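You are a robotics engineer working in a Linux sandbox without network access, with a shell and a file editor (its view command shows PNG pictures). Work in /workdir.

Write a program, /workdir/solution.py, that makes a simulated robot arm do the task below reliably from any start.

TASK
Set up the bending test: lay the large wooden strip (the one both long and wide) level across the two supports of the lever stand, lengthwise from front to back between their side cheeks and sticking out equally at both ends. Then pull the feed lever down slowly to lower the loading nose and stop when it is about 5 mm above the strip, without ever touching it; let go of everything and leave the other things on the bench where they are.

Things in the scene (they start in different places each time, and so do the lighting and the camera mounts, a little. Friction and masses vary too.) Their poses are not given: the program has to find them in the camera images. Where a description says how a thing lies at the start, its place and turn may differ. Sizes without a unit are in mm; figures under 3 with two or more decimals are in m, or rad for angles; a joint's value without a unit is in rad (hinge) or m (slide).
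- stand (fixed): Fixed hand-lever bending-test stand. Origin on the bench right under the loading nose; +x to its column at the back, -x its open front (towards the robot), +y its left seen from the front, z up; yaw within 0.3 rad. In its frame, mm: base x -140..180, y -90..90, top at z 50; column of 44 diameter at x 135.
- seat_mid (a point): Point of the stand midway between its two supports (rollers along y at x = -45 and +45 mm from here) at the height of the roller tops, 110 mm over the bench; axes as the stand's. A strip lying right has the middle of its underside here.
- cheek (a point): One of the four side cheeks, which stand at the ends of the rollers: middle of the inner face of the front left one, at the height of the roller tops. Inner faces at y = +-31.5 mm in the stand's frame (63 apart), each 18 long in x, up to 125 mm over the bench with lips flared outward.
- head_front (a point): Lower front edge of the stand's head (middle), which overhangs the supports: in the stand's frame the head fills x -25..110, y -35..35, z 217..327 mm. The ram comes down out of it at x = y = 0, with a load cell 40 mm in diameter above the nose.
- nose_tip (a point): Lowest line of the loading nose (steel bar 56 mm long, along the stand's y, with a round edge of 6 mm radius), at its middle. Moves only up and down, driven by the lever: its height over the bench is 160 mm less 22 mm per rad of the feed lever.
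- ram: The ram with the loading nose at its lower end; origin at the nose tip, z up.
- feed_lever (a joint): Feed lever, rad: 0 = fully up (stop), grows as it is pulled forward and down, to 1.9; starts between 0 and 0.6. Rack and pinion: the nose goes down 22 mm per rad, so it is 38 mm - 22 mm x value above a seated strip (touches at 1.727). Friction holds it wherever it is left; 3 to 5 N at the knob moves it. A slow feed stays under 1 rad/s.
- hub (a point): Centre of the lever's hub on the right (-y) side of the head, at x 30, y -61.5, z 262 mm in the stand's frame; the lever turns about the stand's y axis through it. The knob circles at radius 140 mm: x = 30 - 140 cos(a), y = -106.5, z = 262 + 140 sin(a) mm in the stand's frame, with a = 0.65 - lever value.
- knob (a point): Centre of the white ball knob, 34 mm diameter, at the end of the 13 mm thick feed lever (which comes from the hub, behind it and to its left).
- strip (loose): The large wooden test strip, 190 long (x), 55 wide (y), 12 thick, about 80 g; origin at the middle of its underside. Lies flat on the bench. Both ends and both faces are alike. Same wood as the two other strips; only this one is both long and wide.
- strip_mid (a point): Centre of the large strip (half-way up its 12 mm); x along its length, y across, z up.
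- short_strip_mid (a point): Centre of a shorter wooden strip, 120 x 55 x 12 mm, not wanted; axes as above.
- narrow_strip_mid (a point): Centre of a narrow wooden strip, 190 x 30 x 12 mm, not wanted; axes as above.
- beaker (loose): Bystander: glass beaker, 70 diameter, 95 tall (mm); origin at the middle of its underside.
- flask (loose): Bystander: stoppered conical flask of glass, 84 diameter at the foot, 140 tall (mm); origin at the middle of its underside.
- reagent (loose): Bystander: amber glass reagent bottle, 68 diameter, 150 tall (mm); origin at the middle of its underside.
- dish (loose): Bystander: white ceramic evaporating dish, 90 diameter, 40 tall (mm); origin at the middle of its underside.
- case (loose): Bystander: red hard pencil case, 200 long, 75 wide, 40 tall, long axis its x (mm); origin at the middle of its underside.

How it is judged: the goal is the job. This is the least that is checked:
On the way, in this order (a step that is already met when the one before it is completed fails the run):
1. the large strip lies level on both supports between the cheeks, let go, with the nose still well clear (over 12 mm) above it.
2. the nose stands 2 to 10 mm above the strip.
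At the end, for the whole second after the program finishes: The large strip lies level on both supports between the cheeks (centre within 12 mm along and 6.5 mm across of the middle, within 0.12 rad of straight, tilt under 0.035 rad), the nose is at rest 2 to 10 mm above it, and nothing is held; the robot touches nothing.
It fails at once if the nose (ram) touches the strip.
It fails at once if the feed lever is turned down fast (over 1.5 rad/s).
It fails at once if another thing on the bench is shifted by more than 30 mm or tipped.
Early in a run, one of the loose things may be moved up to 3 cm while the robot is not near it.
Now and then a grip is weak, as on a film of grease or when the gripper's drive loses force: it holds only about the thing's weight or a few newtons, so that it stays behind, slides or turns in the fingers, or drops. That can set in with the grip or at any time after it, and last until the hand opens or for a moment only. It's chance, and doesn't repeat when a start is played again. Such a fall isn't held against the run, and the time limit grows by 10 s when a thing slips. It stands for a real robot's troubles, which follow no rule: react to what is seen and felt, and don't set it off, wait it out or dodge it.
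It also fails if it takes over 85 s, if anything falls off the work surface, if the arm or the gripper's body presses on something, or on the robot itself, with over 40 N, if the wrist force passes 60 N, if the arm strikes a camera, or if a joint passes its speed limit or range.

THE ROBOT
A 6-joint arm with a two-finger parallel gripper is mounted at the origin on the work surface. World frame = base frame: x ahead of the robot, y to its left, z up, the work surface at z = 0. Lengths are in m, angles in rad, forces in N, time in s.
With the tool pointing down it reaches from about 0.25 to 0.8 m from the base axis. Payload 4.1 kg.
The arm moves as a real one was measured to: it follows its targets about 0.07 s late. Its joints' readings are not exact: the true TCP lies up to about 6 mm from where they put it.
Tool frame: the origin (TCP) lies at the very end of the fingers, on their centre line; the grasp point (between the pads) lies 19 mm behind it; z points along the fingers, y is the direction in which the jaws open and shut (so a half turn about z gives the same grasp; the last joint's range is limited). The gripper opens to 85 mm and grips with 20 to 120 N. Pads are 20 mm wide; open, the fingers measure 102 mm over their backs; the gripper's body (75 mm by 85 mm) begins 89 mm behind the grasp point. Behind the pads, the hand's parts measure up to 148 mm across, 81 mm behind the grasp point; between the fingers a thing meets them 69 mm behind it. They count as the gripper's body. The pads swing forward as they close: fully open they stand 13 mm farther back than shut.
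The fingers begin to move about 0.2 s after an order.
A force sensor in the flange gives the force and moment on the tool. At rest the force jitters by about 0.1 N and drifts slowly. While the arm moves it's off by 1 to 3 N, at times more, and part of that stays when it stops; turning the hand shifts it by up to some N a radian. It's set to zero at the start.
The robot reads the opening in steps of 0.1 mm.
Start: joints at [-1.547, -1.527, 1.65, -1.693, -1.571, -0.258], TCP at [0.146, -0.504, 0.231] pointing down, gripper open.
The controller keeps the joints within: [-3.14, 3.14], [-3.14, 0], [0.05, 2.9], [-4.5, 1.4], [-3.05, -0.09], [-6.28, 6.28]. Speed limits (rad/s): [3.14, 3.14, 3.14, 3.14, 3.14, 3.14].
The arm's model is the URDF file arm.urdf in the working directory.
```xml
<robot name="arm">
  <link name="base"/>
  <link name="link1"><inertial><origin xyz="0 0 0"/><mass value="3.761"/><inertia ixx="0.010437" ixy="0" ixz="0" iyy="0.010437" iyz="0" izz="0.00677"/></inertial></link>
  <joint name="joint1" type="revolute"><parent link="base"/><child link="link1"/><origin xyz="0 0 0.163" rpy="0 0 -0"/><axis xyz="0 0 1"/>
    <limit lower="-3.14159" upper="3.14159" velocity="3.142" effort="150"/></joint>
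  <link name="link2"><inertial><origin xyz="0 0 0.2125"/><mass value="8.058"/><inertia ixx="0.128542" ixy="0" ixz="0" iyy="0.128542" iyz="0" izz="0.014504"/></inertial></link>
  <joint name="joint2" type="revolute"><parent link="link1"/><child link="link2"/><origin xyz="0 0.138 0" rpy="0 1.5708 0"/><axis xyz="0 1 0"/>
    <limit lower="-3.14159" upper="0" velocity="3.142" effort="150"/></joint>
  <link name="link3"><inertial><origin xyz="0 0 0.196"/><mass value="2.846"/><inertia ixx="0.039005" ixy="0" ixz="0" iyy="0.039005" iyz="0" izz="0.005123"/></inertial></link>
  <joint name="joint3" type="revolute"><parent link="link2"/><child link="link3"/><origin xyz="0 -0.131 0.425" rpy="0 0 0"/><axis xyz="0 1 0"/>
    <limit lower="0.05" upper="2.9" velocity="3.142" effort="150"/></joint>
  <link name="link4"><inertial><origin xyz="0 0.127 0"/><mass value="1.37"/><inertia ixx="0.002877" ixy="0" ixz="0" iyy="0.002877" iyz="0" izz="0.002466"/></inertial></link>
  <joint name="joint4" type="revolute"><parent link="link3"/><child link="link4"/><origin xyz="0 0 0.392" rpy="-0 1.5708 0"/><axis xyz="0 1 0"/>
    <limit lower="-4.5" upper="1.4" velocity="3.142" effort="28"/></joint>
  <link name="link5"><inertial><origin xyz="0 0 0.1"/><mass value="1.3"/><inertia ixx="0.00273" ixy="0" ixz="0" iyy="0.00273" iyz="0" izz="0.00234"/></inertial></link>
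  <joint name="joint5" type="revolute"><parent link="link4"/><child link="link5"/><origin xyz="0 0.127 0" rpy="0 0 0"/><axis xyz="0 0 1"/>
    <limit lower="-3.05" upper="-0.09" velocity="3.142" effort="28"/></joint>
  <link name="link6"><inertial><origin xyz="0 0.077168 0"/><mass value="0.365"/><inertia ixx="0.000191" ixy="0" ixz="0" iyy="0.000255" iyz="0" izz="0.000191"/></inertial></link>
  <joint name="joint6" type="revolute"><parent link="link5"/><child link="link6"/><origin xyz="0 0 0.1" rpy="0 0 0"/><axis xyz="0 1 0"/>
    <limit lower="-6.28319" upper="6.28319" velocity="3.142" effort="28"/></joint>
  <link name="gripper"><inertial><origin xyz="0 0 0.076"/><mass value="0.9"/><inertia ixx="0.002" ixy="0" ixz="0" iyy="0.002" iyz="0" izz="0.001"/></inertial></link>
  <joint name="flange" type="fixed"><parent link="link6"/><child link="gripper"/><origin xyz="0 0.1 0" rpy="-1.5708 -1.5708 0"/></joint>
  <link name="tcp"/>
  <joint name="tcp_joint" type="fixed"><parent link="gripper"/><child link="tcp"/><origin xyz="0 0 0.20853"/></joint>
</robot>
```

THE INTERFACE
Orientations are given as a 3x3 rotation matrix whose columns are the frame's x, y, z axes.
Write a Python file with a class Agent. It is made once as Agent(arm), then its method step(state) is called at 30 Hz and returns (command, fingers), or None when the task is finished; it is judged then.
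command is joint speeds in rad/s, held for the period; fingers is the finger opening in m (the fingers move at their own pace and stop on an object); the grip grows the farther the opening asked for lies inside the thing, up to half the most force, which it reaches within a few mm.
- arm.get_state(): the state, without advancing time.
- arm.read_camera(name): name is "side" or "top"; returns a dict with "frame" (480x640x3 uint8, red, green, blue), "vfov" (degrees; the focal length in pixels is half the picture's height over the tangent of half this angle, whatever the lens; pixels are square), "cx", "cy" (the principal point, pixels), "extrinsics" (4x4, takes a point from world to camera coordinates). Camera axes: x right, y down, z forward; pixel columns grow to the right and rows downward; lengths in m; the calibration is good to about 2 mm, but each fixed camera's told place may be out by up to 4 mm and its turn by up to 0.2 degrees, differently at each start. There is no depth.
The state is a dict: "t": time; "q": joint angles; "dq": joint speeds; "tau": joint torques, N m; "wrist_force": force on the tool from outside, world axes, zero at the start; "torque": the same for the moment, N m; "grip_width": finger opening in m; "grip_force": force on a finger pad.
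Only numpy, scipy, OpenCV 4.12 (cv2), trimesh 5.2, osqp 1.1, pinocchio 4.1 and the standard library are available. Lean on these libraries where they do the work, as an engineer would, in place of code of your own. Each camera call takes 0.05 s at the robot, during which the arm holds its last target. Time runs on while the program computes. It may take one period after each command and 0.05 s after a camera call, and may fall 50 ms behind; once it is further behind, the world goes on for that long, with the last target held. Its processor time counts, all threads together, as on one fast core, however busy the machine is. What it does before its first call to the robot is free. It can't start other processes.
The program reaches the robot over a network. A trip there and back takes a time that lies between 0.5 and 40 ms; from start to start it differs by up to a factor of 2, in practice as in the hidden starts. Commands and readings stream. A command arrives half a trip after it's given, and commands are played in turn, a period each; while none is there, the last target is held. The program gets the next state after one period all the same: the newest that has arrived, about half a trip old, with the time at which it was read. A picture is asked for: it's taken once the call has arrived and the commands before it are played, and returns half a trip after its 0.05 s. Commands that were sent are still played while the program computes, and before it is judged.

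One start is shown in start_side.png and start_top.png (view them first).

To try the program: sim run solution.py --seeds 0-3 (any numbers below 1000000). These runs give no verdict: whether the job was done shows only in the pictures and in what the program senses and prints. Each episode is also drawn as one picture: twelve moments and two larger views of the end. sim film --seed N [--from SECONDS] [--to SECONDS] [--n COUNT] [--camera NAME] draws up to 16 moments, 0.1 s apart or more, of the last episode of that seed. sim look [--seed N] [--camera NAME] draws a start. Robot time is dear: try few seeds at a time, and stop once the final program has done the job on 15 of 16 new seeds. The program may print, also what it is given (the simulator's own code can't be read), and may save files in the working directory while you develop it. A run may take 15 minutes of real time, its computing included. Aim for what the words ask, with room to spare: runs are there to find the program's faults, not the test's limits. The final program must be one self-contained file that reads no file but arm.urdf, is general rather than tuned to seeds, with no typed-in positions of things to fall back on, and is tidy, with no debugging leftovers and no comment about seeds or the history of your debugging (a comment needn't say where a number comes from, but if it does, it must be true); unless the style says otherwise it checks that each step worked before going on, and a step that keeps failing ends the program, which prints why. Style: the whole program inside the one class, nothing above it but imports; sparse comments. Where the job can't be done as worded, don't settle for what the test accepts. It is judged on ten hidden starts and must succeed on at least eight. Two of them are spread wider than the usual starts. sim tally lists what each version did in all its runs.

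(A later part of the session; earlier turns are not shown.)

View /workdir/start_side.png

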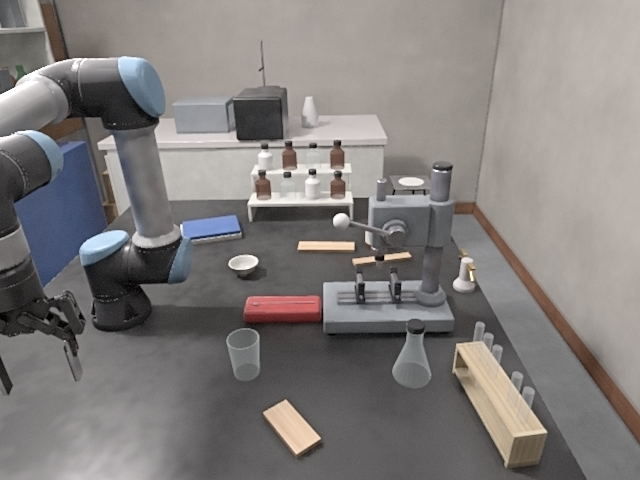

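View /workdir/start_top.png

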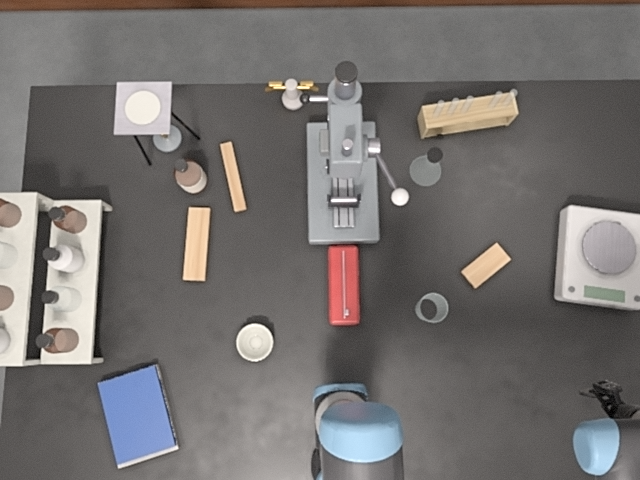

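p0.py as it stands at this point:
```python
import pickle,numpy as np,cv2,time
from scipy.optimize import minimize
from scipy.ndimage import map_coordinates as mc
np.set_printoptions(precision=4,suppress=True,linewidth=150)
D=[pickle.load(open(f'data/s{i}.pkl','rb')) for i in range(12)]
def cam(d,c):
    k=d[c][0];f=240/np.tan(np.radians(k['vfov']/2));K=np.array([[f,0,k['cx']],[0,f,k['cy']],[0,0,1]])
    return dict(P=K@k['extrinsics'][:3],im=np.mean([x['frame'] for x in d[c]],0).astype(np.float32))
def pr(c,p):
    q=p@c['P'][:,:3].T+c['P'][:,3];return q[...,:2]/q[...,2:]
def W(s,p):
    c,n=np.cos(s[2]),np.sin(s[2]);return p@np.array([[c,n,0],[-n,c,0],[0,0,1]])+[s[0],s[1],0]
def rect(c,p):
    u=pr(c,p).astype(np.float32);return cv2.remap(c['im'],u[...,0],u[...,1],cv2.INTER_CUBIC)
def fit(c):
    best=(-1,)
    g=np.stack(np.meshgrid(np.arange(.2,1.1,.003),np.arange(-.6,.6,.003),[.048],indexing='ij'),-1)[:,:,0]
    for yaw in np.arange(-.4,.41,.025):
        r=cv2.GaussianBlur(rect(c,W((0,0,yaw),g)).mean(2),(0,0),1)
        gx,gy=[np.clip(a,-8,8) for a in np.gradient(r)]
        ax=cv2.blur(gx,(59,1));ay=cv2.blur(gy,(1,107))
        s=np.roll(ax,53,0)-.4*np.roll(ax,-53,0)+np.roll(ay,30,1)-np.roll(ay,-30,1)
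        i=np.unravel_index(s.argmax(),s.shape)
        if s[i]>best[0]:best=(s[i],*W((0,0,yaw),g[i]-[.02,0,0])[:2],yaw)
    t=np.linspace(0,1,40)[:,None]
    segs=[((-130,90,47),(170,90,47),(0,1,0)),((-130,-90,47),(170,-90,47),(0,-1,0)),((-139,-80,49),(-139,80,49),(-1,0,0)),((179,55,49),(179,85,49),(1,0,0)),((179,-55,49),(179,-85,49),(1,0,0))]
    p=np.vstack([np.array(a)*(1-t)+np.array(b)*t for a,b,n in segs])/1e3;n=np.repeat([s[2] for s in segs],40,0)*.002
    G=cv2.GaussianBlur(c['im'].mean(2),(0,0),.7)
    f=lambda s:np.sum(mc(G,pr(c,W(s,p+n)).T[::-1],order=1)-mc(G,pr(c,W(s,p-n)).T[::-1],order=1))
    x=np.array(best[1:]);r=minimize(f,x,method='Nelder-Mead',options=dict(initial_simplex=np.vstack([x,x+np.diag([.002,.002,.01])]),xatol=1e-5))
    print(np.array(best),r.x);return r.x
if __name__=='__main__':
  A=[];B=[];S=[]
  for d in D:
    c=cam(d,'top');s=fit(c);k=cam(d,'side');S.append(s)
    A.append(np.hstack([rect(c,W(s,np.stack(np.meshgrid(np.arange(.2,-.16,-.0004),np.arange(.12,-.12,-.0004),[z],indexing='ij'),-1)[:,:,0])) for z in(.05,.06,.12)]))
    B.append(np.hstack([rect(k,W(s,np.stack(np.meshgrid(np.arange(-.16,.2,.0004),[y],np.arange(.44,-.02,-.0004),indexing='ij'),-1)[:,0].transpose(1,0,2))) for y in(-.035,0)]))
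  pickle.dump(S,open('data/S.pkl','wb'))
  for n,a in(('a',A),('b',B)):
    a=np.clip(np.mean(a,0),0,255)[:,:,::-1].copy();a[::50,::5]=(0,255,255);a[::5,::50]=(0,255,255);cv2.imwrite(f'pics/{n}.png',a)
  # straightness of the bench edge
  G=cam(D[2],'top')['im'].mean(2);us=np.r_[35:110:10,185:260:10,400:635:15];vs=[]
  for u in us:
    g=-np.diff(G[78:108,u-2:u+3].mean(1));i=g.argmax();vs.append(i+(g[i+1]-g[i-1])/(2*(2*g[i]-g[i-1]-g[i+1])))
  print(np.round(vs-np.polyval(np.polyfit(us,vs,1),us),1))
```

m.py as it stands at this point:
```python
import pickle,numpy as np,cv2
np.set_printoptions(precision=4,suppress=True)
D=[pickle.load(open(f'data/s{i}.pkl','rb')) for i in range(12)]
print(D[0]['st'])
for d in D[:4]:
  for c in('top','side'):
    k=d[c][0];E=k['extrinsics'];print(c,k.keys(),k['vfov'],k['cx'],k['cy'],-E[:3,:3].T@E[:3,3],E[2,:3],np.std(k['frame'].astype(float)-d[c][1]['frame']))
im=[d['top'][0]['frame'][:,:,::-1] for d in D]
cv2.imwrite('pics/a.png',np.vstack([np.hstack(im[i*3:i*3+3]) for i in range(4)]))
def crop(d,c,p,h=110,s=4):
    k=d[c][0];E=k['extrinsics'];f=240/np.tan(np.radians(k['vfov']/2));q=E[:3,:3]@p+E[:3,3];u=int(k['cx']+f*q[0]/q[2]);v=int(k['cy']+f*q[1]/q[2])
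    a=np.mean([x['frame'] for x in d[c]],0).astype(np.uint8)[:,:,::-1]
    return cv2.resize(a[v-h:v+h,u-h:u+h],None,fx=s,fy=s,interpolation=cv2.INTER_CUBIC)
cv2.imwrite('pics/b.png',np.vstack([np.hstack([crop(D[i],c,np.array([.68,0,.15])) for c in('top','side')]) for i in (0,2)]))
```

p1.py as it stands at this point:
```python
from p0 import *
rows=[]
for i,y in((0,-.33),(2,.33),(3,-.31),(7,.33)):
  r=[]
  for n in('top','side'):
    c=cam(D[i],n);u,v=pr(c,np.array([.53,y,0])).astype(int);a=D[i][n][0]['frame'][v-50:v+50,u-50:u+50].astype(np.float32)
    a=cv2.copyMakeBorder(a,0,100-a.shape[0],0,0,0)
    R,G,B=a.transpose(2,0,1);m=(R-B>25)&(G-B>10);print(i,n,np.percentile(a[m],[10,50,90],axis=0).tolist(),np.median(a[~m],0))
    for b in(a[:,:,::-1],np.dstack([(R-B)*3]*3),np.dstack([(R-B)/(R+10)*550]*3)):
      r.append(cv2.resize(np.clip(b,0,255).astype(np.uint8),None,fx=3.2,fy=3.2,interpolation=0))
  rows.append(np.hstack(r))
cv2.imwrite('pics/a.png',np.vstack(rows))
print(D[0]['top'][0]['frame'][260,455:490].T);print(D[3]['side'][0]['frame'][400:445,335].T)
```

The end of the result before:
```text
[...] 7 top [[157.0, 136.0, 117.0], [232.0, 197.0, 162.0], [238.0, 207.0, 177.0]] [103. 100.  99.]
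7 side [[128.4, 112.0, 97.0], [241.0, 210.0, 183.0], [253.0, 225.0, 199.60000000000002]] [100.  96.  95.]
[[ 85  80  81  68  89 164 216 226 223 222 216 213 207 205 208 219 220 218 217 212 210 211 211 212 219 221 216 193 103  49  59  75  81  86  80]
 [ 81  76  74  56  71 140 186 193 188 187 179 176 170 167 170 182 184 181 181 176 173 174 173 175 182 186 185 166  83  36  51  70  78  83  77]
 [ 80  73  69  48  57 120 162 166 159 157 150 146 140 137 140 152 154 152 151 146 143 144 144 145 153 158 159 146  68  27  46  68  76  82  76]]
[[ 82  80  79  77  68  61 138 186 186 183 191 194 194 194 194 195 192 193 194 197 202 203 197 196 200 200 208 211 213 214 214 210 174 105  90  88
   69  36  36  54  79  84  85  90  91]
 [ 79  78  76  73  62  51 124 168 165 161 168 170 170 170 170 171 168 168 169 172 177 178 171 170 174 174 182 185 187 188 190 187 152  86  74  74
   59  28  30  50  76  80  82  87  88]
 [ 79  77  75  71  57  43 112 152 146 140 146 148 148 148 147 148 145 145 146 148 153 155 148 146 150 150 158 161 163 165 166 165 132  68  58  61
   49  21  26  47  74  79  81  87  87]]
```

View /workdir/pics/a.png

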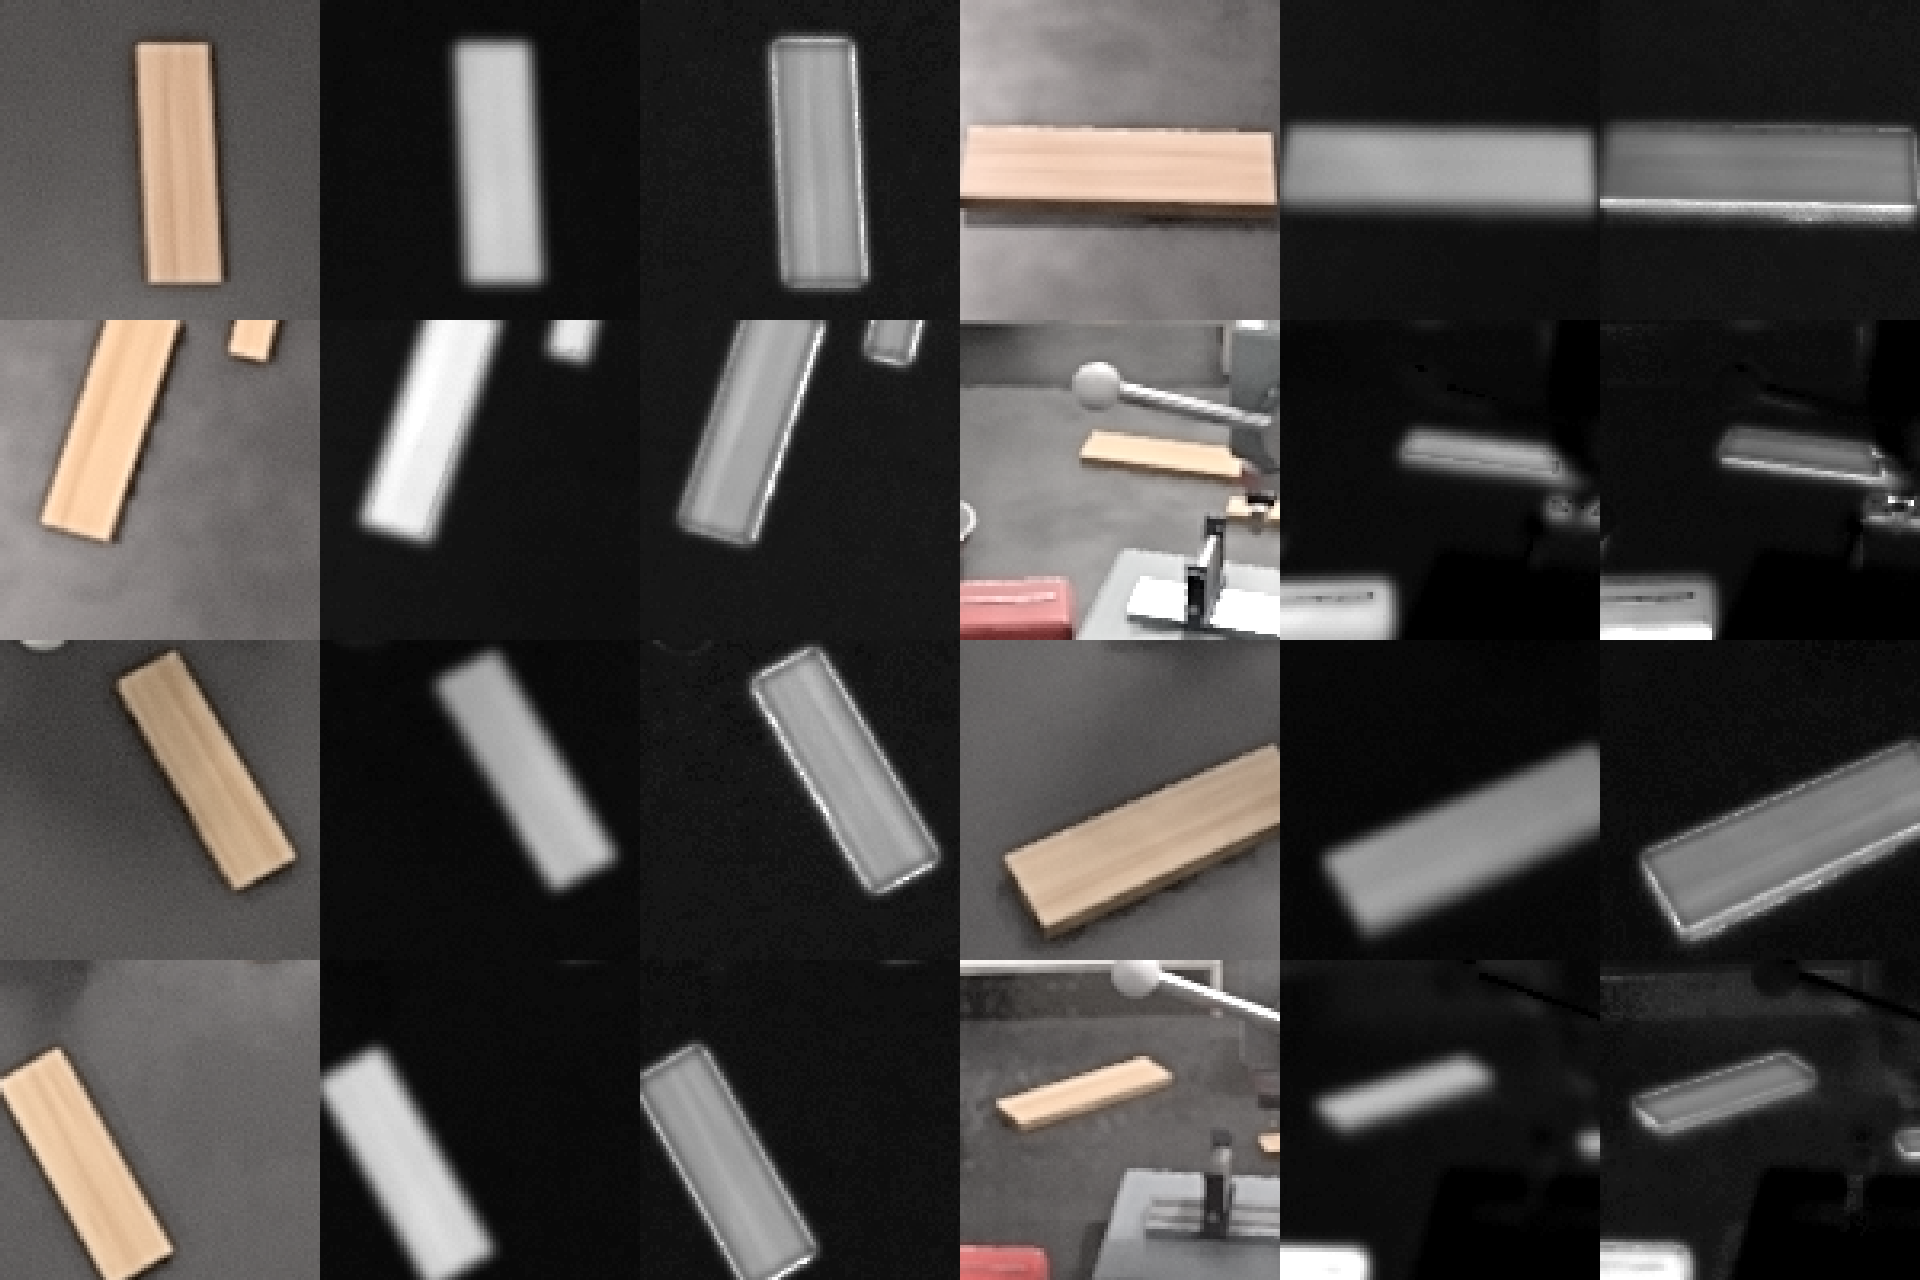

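```bash
cd /workdir; cat > solution.py <<'E'
from types import SimpleNamespace

import cv2
import numpy as np
import pinocchio as pin
from scipy.ndimage import map_coordinates
from scipy.optimize import least_squares, minimize


class Agent:
    """Seats the large strip in the bending stand, then feeds the nose down to 5 mm above it.

    Poses are pinocchio SE3. Those of things are as the cameras see them, those of the hand as
    the joints put it. The motion routines are generators that yield one command per period.
    """

    DT = 1 / 30
    LENGTH, WIDTH, THICK = 0.190, 0.055, 0.012
    SEAT_Z, SLIDE_Z, CARRY_Z = 0.110, 0.116, 0.160
    ENTRY_X = -0.125
    OPEN = 0.085
    GRIP_INSET, GRIP_TILT = 0.016, 0.28
    KNOB_SIZE, KNOB_TILT = 0.034, 0.75
    GAP = 0.005

    # Stand edges in mm: two ends, and the direction in which the picture gets darker.
    STAND_EDGES = {
        "top": [
            ((-130, 90, 47), (170, 90, 47), (0, 1, 0)),
            ((-130, -90, 47), (170, -90, 47), (0, -1, 0)),
            ((-139, -80, 49), (-139, 80, 49), (-1, 0, 0)),
            ((179, 55, 49), (179, 85, 49), (1, 0, 0)),
            ((179, -55, 49), (179, -85, 49), (1, 0, 0)),
            ((-104, -24, 58), (-104, 24, 58), (-1, 0, 0)),
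            ((-100, 26, 58), (10, 26, 58), (0, 1, 0)),
            ((-100, -26, 58), (10, -26, 58), (0, -1, 0)),
            ((-98, 14.5, 58), (10, 14.5, 58), (0, -1, 0)),
            ((-98, 9.5, 58), (10, 9.5, 58), (0, 1, 0)),
            ((-98, -14.5, 58), (10, -14.5, 58), (0, 1, 0)),
            ((-98, -9.5, 58), (10, -9.5, 58), (0, -1, 0)),
            ((-54, -35, 58), (-54, 35, 58), (1, 0, 0)),
        ],
        "side": [
            ((-130, -89, 49), (170, -89, 49), (0, 0, -1)),
            ((-15, -33.5, 325.5), (100, -33.5, 325.5), (0, 0, -1)),
            ((-100, -26, 58), (90, -26, 58), (0, 0, -1)),
            ((-54, -37, 70), (-54, -37, 120), (1, 0, 0)),
            ((-36, -37, 70), (-36, -37, 120), (-1, 0, 0)),
            ((36, -37, 70), (36, -37, 120), (1, 0, 0)),
            ((54, -37, 70), (54, -37, 120), (-1, 0, 0)),
            ((-139, -80, 49), (-139, 80, 49), (-1, 0, 0)),
            ((179, -85, 49), (179, -45, 49), (1, 0, 0)),
            ((-104, -24, 58), (-104, 24, 58), (-1, 0, 0)),
        ],
    }

    class Failure(Exception):
        """The job cannot go on."""

    class Setback(Exception):
        """A step went wrong and may be tried again."""

    def __init__(self, arm):
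        cv2.setNumThreads(1)
        self.arm = arm
        self.model = pin.buildModelFromUrdf("arm.urdf")
        self.data = self.model.createData()
        self.tcp = self.model.getFrameId("tcp")
        self.pixel_shift = {"top": np.zeros(2), "side": np.zeros(2)}

    # Geometry

    @staticmethod
    def pose(x=0.0, y=0.0, z=0.0, roll=0.0, pitch=0.0, yaw=0.0):
        return pin.SE3(pin.rpy.rpyToMatrix(float(roll), float(pitch), float(yaw)), np.array([x, y, z], float))

    @staticmethod
    def apply(pose, points):
        return points @ pose.rotation.T + pose.translation

    @staticmethod
    def knob_at(lever):
        a = 0.65 - lever
        return np.array([0.030 - 0.140 * np.cos(a), -0.1065, 0.262 + 0.140 * np.sin(a)])

    # Vision

    def look(self):
        views = {}
        for name, shift in self.pixel_shift.items():
            shot = self.arm.read_camera(name)
            rgb = shot["frame"].astype(np.float32)
            red, green, blue = cv2.split(rgb)
            focal = rgb.shape[0] / 2 / np.tan(np.radians(shot["vfov"]) / 2)
            lens = np.array([[focal, 0, shot["cx"] + shift[0]], [0, focal, shot["cy"] + shift[1]], [0, 0, 1]])
            extrinsics = np.asarray(shot["extrinsics"])
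            wood = np.minimum(red - blue, 3 * (green - blue))
            views[name] = SimpleNamespace(
                matrix=lens @ extrinsics[:3], eye=np.linalg.inv(extrinsics)[:3, 3], focal=focal,
                grey=cv2.cvtColor(rgb, cv2.COLOR_RGB2GRAY), wood=wood - np.median(wood[::8, ::8]))
        return views

    @staticmethod
    def project(view, points):
        p = points @ view.matrix[:, :3].T + view.matrix[:, 3]
        return p[..., :2] / p[..., 2:]

    @staticmethod
    def unproject(view, pixels, z):
        rays = np.c_[pixels, np.ones(len(pixels))] @ np.linalg.inv(view.matrix[:, :3]).T
        return view.eye + rays * (z - view.eye[2]) / rays[:, 2:]

    @staticmethod
    def sample(image, pixels, order=1):
        return map_coordinates(image, [pixels[..., 1], pixels[..., 0]], order=order, mode="nearest", prefilter=False)

    def stand_points(self, camera):
        points, normals = [], []
        for a, b, normal in self.STAND_EDGES[camera]:
            count = int(np.linalg.norm(np.subtract(a, b)) / 3)
            points.append(np.linspace(a, b, count) / 1000)
            normals += [normal] * count
        return np.vstack(points), np.array(normals, float)

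    def contrast(self, view, bright, dark):
        return np.tanh((self.sample(view.grey, bright, 2) - self.sample(view.grey, dark, 2)) / 50).mean(-1)

    def search_stand(self, view):
        """Matches the stand's edges against a plan view of the bench; returns x, y, yaw."""
        cell, half = 0.003, 70
        grid = np.stack(np.meshgrid(np.arange(0.15, 1.15, cell), np.arange(-0.6, 0.6, cell), 0.052,
                                    indexing="ij"), -1)[:, :, 0]
        plan = cv2.GaussianBlur(self.sample(view.grey, self.project(view, grid)), (0, 0), 0.7)
        slopes = np.tanh(np.dstack(np.gradient(plan)) / 10)
        points, normals = self.stand_points("top")
        found = []
        for yaw in np.arange(-0.5, 0.51, 0.03):
            turn = self.pose(yaw=yaw)
            cells = np.round(self.apply(turn, points) / cell).astype(int) + half
            template = np.zeros((2 * half + 1, 2 * half + 1, 2), np.float32)
            template[cells[:, 0], cells[:, 1]] = -self.apply(turn, normals)[:, :2]
            _, score, _, (col, row) = cv2.minMaxLoc(cv2.matchTemplate(slopes, template, cv2.TM_CCORR))
            found.append((score, *grid[row + half, col + half, :2], yaw))
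        return np.array(max(found)[1:])

    def find_stand(self, views):
        """Locates the stand and shifts both cameras' pictures so that they agree on it."""
        top, side = views["top"], views["side"]
        edges = {name: self.stand_points(name) for name in views}

        def flanks(name, p):
            stand = self.pose(p[0], p[1], yaw=p[2])
            points, normals = edges[name]
            return [self.project(views[name], self.apply(stand, points + d * normals)) for d in (-0.0015, 0.0015)]

        start = self.search_stand(top)
        simplex = np.vstack([start, start + np.diag([0.002, 0.002, 0.015])])
        fit = minimize(lambda p: -self.contrast(top, *flanks("top", p)), start, method="Nelder-Mead",
                       options={"initial_simplex": simplex, "xatol": 5e-5})
        bright, dark = flanks("side", fit.x)
        shift = np.zeros(2)
        for stride in (1.0, 0.12):
            trials = shift + stride * np.mgrid[-8:9, -8:9].reshape(2, -1).T
            scores = self.contrast(side, bright + trials[:, None], dark + trials[:, None])
            shift = trials[scores.argmax()]
        print("DBG", start, fit.x, -fit.fun, scores.max(), shift)
        if min(-fit.fun, scores.max()) < 0.2:
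            return None
        seat = np.array([fit.x[0], fit.x[1], self.SEAT_Z])
        seen = {"top": self.project(top, seat), "side": self.project(side, seat) + shift}

        def misses(xy):
            return {name: seen[name] - self.project(views[name], np.r_[xy, self.SEAT_Z]) for name in views}

        xy = least_squares(lambda p: np.concatenate(list(misses(p).values())), seat[:2]).x
        self.pixel_shift = misses(xy)
        return self.pose(*xy, yaw=fit.x[2])

    def find_lever(self, views):
        """Follows the knob's circle in both pictures to where a white ball is; returns the lever value."""
        values = np.arange(-0.1, 1.95, 0.004)
        centres = self.apply(self.stand, np.array([self.knob_at(v) for v in values]))
        angles = np.linspace(0, 2 * np.pi, 32, endpoint=False)
        ring = np.c_[np.cos(angles), np.sin(angles)]
        score = 0
        for view in views.values():
            sight = centres - view.eye
            across = np.cross(sight, [1, 0, 0])
            axes = np.stack([across, np.cross(sight, across)], 1)
            rim = ring @ (axes / np.linalg.norm(axes, axis=2, keepdims=True)) * self.KNOB_SIZE / 2
            core, inner, outer = (self.sample(view.grey, self.project(view, centres[:, None] + k * rim))
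                                  for k in (0.45, 0.88, 1.12))
            outline = np.tanh(np.abs(inner - outer) / 50).mean(1)
            s = outline * np.clip((np.percentile(core, 25, axis=1) - 70) / 100, 0, 1)
            print("DBG  knob", values[s.argmax()].round(3), s.max().round(2), s[abs(values-values[s.argmax()])>.15].max().round(2))
            score = score + s / 2
        return values[score.argmax()] if score.max() > 0.4 else None

    def strip_edges(self, view, strip, reach):
        """Finds the outline of the strip's upper face within `reach` pixels of where it is expected."""
        x, y, z = self.LENGTH / 2, self.WIDTH / 2, self.THICK
        points, outward = [], []
        for s in (-1, 1):
            points += [(t, s * y, z) for t in np.linspace(-0.92 * x, 0.92 * x, 30)]
            points += [(s * x, t, z) for t in np.linspace(-0.7 * y, 0.7 * y, 10)]
            outward += [(0, s, 0)] * 30 + [(s, 0, 0)] * 10
        points, outward = np.array(points), np.array(outward) @ strip.rotation.T
        world = self.apply(strip, points)
        pixels = self.project(view, world)
        along = self.project(view, world + 0.001 * np.cross(strip.rotation[:, 2], outward)) - pixels
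        normals = along[:, ::-1] * [-1, 1] / np.linalg.norm(along, axis=1, keepdims=True)
        line = pixels[:, None] + np.arange(-reach, reach + 0.1, 0.2)[:, None] * normals[:, None]

        def across(image, d):
            return self.sample(image, line + d * normals[:, None], 2)

        inside, outside = across(view.wood, -2), across(view.wood, 2)
        darker = across(view.grey, -0.6) - across(view.grey, 0.6)
        # Where the strip's shaded flank shows, the edge always runs from bright to dark.
        flank = np.sum(outward * (view.eye - world), 1) > 0.25 * np.linalg.norm(view.eye - world, axis=1)
        darker = np.where(flank[:, None], np.maximum(darker, 0), np.abs(darker))
        best = ((inside - outside) * (darker + 8)).argmax(1)
        at = np.arange(len(best)), best
        good = (inside[at] - outside[at] > np.maximum(10, 0.3 * inside[at])) & (best > 0) & (best < line.shape[1] - 1)
        return points[good], line[at][good], normals[good]

    def fit_strip(self, views, guess, slack=(0.01, 0.01, 0.01, 0.005, 0.05, 0.05)):
        """Refines a strip pose; also returns, per camera, the share of the outline that was confirmed."""
        def moved(p):
            return guess * self.pose(*p)

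        def misses(p, edges):
            strip = moved(p)
            return [np.sum((self.project(view, self.apply(strip, points)) - pixels) * normals, 1)
                    for view, (points, pixels, normals) in zip(views.values(), edges)]

        change = np.zeros(6)
        for reach, scale in ((6, 1.5), (4, 0.7), (2.4, 0.4)):
            edges = [self.strip_edges(view, moved(change), reach) for view in views.values()]
            change = least_squares(lambda p: np.concatenate(misses(p, edges) + [p / slack / 8] * 64), change,
                                   loss="cauchy", f_scale=scale, x_scale=slack, max_nfev=12).x
        return moved(change), np.array([np.sum(np.abs(m) < 0.8) / 80 for m in misses(change, edges)])

    def wood_blobs(self, view):
        """Yields the pose, length and width of each wood-coloured patch, taken to lie flat on the bench."""
        count, labels, stats, _ = cv2.connectedComponentsWithStats((view.wood > 22).astype(np.uint8))
        for label in range(1, count):
            if stats[label, cv2.CC_STAT_AREA] > 250:
                pixels = np.argwhere(labels == label)
                wood = view.wood[tuple(pixels.T)]
                points = self.unproject(view, pixels[wood > 0.5 * np.median(wood), ::-1], self.THICK)
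                centre, size, angle = cv2.minAreaRect((points[:, :2] * 1000).astype(np.float32))
                yaw = np.radians(angle + 90 * (size[0] < size[1]))
                yield self.pose(*np.divide(centre, 1000), yaw=yaw), max(size) / 1000, min(size) / 1000
E
cat > t.py <<'E'
import pickle,numpy as np,time,pinocchio as pin
from solution import Agent
np.set_printoptions(precision=4,suppress=True,linewidth=170)
class Arm:
    def __init__(s,d):s.d=d
    def read_camera(s,n):return s.d[n][0]
for i in range(12):
    a=Agent(Arm(pickle.load(open(f'data/s{i}.pkl','rb'))));t=time.time()
    a.stand=a.find_stand(a.look());t1=time.time();v=a.look();l=a.find_lever(v);t2=time.time()
    for p,L,w in a.wood_blobs(v['top']):
        if abs(L-.19)<.02 and abs(w-.055)<.012:
            s,c=a.fit_strip(v,p);print(i,np.array([l,L,w]),p.translation,s.translation,pin.rpy.matrixToRpy(s.rotation),c,np.array([t1-t,t2-t1,time.time()-t2]))
E
python t.py
```

```text
DBG [ 0.672 -0.042 -0.29 ] [ 0.6695 -0.0408 -0.2908] 0.6303560733795166 0.5099963 [-1.36  0.24]
DBG  knob 0.472 0.96 0.46
DBG  knob 0.46 0.53 0.53
0 [0.46   0.1922 0.0602] [ 0.5283 -0.3385  0.    ] [ 0.5289 -0.3403 -0.0011] [-0.0022  0.0038  3.1336] [0.625 1.   ] [0.2622 0.0132 0.0258]
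DBG [0.645 0.051 0.28 ] [0.644  0.0504 0.2722] 0.5872147083282471 0.46236277 [3.   2.12]
DBG  knob 0.184 0.97 0.13
DBG  knob 0.128 0.59 0.36
1 [0.172  0.1916 0.0593] [0.5322 0.3818 0.    ] [0.5308 0.3801 0.0048] [-0.0018  0.0038  3.0966] [0.875  0.6125] [0.2476 0.0133 0.029 ]
DBG [ 0.645  0.003 -0.23 ] [ 0.6437  0.002  -0.2465] 0.6379920244216919 0.67709947 [ 0.88 -1.36]
DBG  knob 0.36 0.95 0.35
DBG  knob 0.364 0.61 0.49
2 [0.364  0.1937 0.0591] [0.5828 0.3727 0.    ] [ 0.5818  0.373  -0.0036] [-0.0018 -0.0214  2.8928] [0.5625 0.6875] [0.2542 0.0108 0.023 ]
DBG [ 0.672 -0.039  0.04 ] [ 0.6726 -0.0377  0.0498] 0.6253605484962463 0.622496 [ 0.24 -0.12]
DBG  knob 0.052 0.97 0.0
DBG  knob 1.948 0.56 0.54
3 [0.06   0.1929 0.0608] [ 0.5561 -0.3394  0.    ] [ 0.5565 -0.3406  0.001 ] [0.0014 0.0038 0.5073] [0.725 1.   ] [0.2517 0.0128 0.0203]
DBG [ 0.666  0.003 -0.26 ] [ 0.6653  0.0037 -0.2547] 0.6195726990699768 0.37952477 [-0.48  1.88]
DBG  knob 0.356 0.97 0.47
DBG  knob 0.348 0.83 0.33
4 [0.348  0.192  0.0601] [ 0.5329 -0.3045  0.    ] [ 0.5332 -0.3057 -0.0004] [ 0.0013 -0.0191  0.5334] [0.7875 0.8625] [0.2348 0.0108 0.0209]
DBG [ 0.66  0.03 -0.14] [ 0.6601  0.0305 -0.1303] 0.5940691828727722 0.5603549 [-0.12 -1.24]
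DBG  knob 0.024 0.97 0.02
DBG  knob 1.892 0.56 0.49
5 [0.028  0.1944 0.0592] [ 0.5342 -0.3628  0.    ] [ 0.5352 -0.3652 -0.0019] [-0.0019 -0.001   2.5539] [0.5    0.9875] [0.245  0.0129 0.0208]
DBG [ 0.648 -0.015 -0.08 ] [ 0.6497 -0.0159 -0.0752] 0.5641681551933289 0.30422246 [1.48 0.  ]
DBG  knob 0.608 0.94 0.62
DBG  knob 0.508 0.08 0.04
6 [0.556  0.1945 0.06  ] [0.4756 0.3776 0.    ] [0.4748 0.3766 0.0017] [ 0.002  -0.0081  0.1958] [1.    0.725] [0.2404 0.0109 0.0227]
DBG [ 0.654  0.039 -0.17 ] [ 0.6558  0.0386 -0.1697] 0.5744732618331909 0.45312908 [-0.88 -0.48]
DBG  knob 0.172 0.94 0.47
DBG  knob 0.176 0.5 0.38
7 [0.176  0.1938 0.0591] [0.4904 0.3895 0.    ] [ 0.4901  0.3895 -0.    ] [ 0.0018 -0.0216  0.5565] [1.     0.7875] [0.2446 0.0131 0.0243]
DBG [0.642 0.045 0.19 ] [0.64   0.0443 0.173 ] 0.617985725402832 0.29039475 [0.76 1.  ]
DBG  knob 0.5 0.91 0.4
DBG  knob 0.492 0.85 0.38
8 [0.496  0.1942 0.0592] [ 0.5395 -0.3048  0.    ] [ 0.5381 -0.3044  0.0033] [ 0.0003 -0.0022  2.4624] [0.975 0.65 ] [0.2495 0.0104 0.0253]
DBG [ 0.669 -0.021  0.16 ] [ 0.6691 -0.02    0.1692] 0.5877670049667358 0.5200205 [-3.12 -0.76]
DBG  knob 0.42 0.94 0.35
DBG  knob 0.436 0.59 0.49
9 [0.436  0.1923 0.0585] [0.5032 0.3711 0.    ] [ 0.5027  0.3712 -0.001 ] [-0.002  -0.0172  2.529 ] [1.    0.875] [0.2457 0.0104 0.0217]
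DBG [ 0.669 -0.027 -0.2  ] [ 0.667  -0.0271 -0.2127] 0.5889654159545898 0.38625693 [-1.52 -0.24]
DBG  knob 0.284 0.97 0.31
DBG  knob 0.28 0.46 0.3
10 [0.28   0.193  0.0591] [ 0.5292 -0.3606  0.    ] [ 0.529  -0.3612  0.0012] [-0.0015  0.0023  2.8852] [0.6625 1.    ] [0.2481 0.0126 0.0211]
DBG [ 0.651 -0.03  -0.17 ] [ 0.6515 -0.0301 -0.1704] 0.592337429523468 0.38842154 [ 1.88 -0.48]
DBG  knob 0.012 0.96 0.06
DBG  knob 0.0 0.83 0.42
11 [0.     0.1939 0.0607] [ 0.4993 -0.3193  0.    ] [ 0.4996 -0.321   0.0009] [ 0.0017 -0.0124  0.5951] [0.6625 0.9375] [0.2496 0.0136 0.0231]
```

```bash
cd /workdir; sed -i 's/(np.percentile(core, 25, axis=1) - 70) \/ 100/(np.percentile(core, 70, axis=1) - 60) \/ 90/' solution.py; cat > t2.py <<'E'
import pickle,numpy as np,time,cv2
from solution import Agent
np.set_printoptions(precision=4,suppress=True,linewidth=170)
class Arm:
    def __init__(s,d):s.d=d
    def read_camera(s,n):return s.d[n][0]
T=[]
for i in range(12):
    a=Agent(Arm(pickle.load(open(f'data/s{i}.pkl','rb'))))
    a.stand=a.find_stand(a.look());v=a.look();l=a.find_lever(v);print(i,l)
    c=a.project(v['side'],a.apply(a.stand,np.array([0,-.03,.2]))).astype(int)-80
    im=cv2.resize(a.arm.d['side'][0]['frame'][c[1]:c[1]+160,c[0]:c[0]+160,::-1],None,fx=3,fy=3,interpolation=cv2.INTER_CUBIC)
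    for p in a.project(v['side'],a.apply(a.stand,np.vstack([a.stand_points('side')[0][::3],a.knob_at(l)]))):
        cv2.circle(im,tuple(np.round((p-c+.5)*3-.5).astype(int)),1,(0,0,255),-1)
    T.append(im)
cv2.imwrite('pics/a.png',np.vstack([np.hstack(T[i*4:i*4+4]) for i in range(3)]))
E
python t2.py | grep -v 'DBG \[' | paste - - -
```

View /workdir/pics/a.png

```text
DBG  knob 0.472 0.96 0.46	DBG  knob 0.484 0.62 0.53	0 0.48400000000000054
DBG  knob 0.184 0.97 0.23	DBG  knob 0.18 0.72 0.47	1 0.18000000000000024
DBG  knob 0.36 0.95 0.35	DBG  knob 0.368 0.67 0.49	2 0.36400000000000043
DBG  knob 0.052 0.97 0.34	DBG  knob 0.064 0.73 0.56	3 0.06400000000000014
DBG  knob 0.356 0.97 0.47	DBG  knob 0.348 0.83 0.39	4 0.3480000000000004
DBG  knob 0.024 0.97 0.22	DBG  knob 0.032 0.57 0.57	5 0.03200000000000011
DBG  knob 0.608 0.94 0.62	DBG  knob 0.568 0.47 0.17	6 0.5680000000000006
DBG  knob 0.172 0.94 0.47	DBG  knob 0.18 0.57 0.45	7 0.18000000000000024
DBG  knob 0.5 0.91 0.4	DBG  knob 0.492 0.85 0.4	8 0.49600000000000055
DBG  knob 0.42 0.94 0.35	DBG  knob 0.44 0.71 0.5	9 0.4400000000000005
DBG  knob 0.284 0.97 0.31	DBG  knob 0.292 0.65 0.36	10 0.28800000000000037
DBG  knob 0.012 0.96 0.18	DBG  knob 0.0 0.83 0.42	11 8.326672684688674e-17
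```

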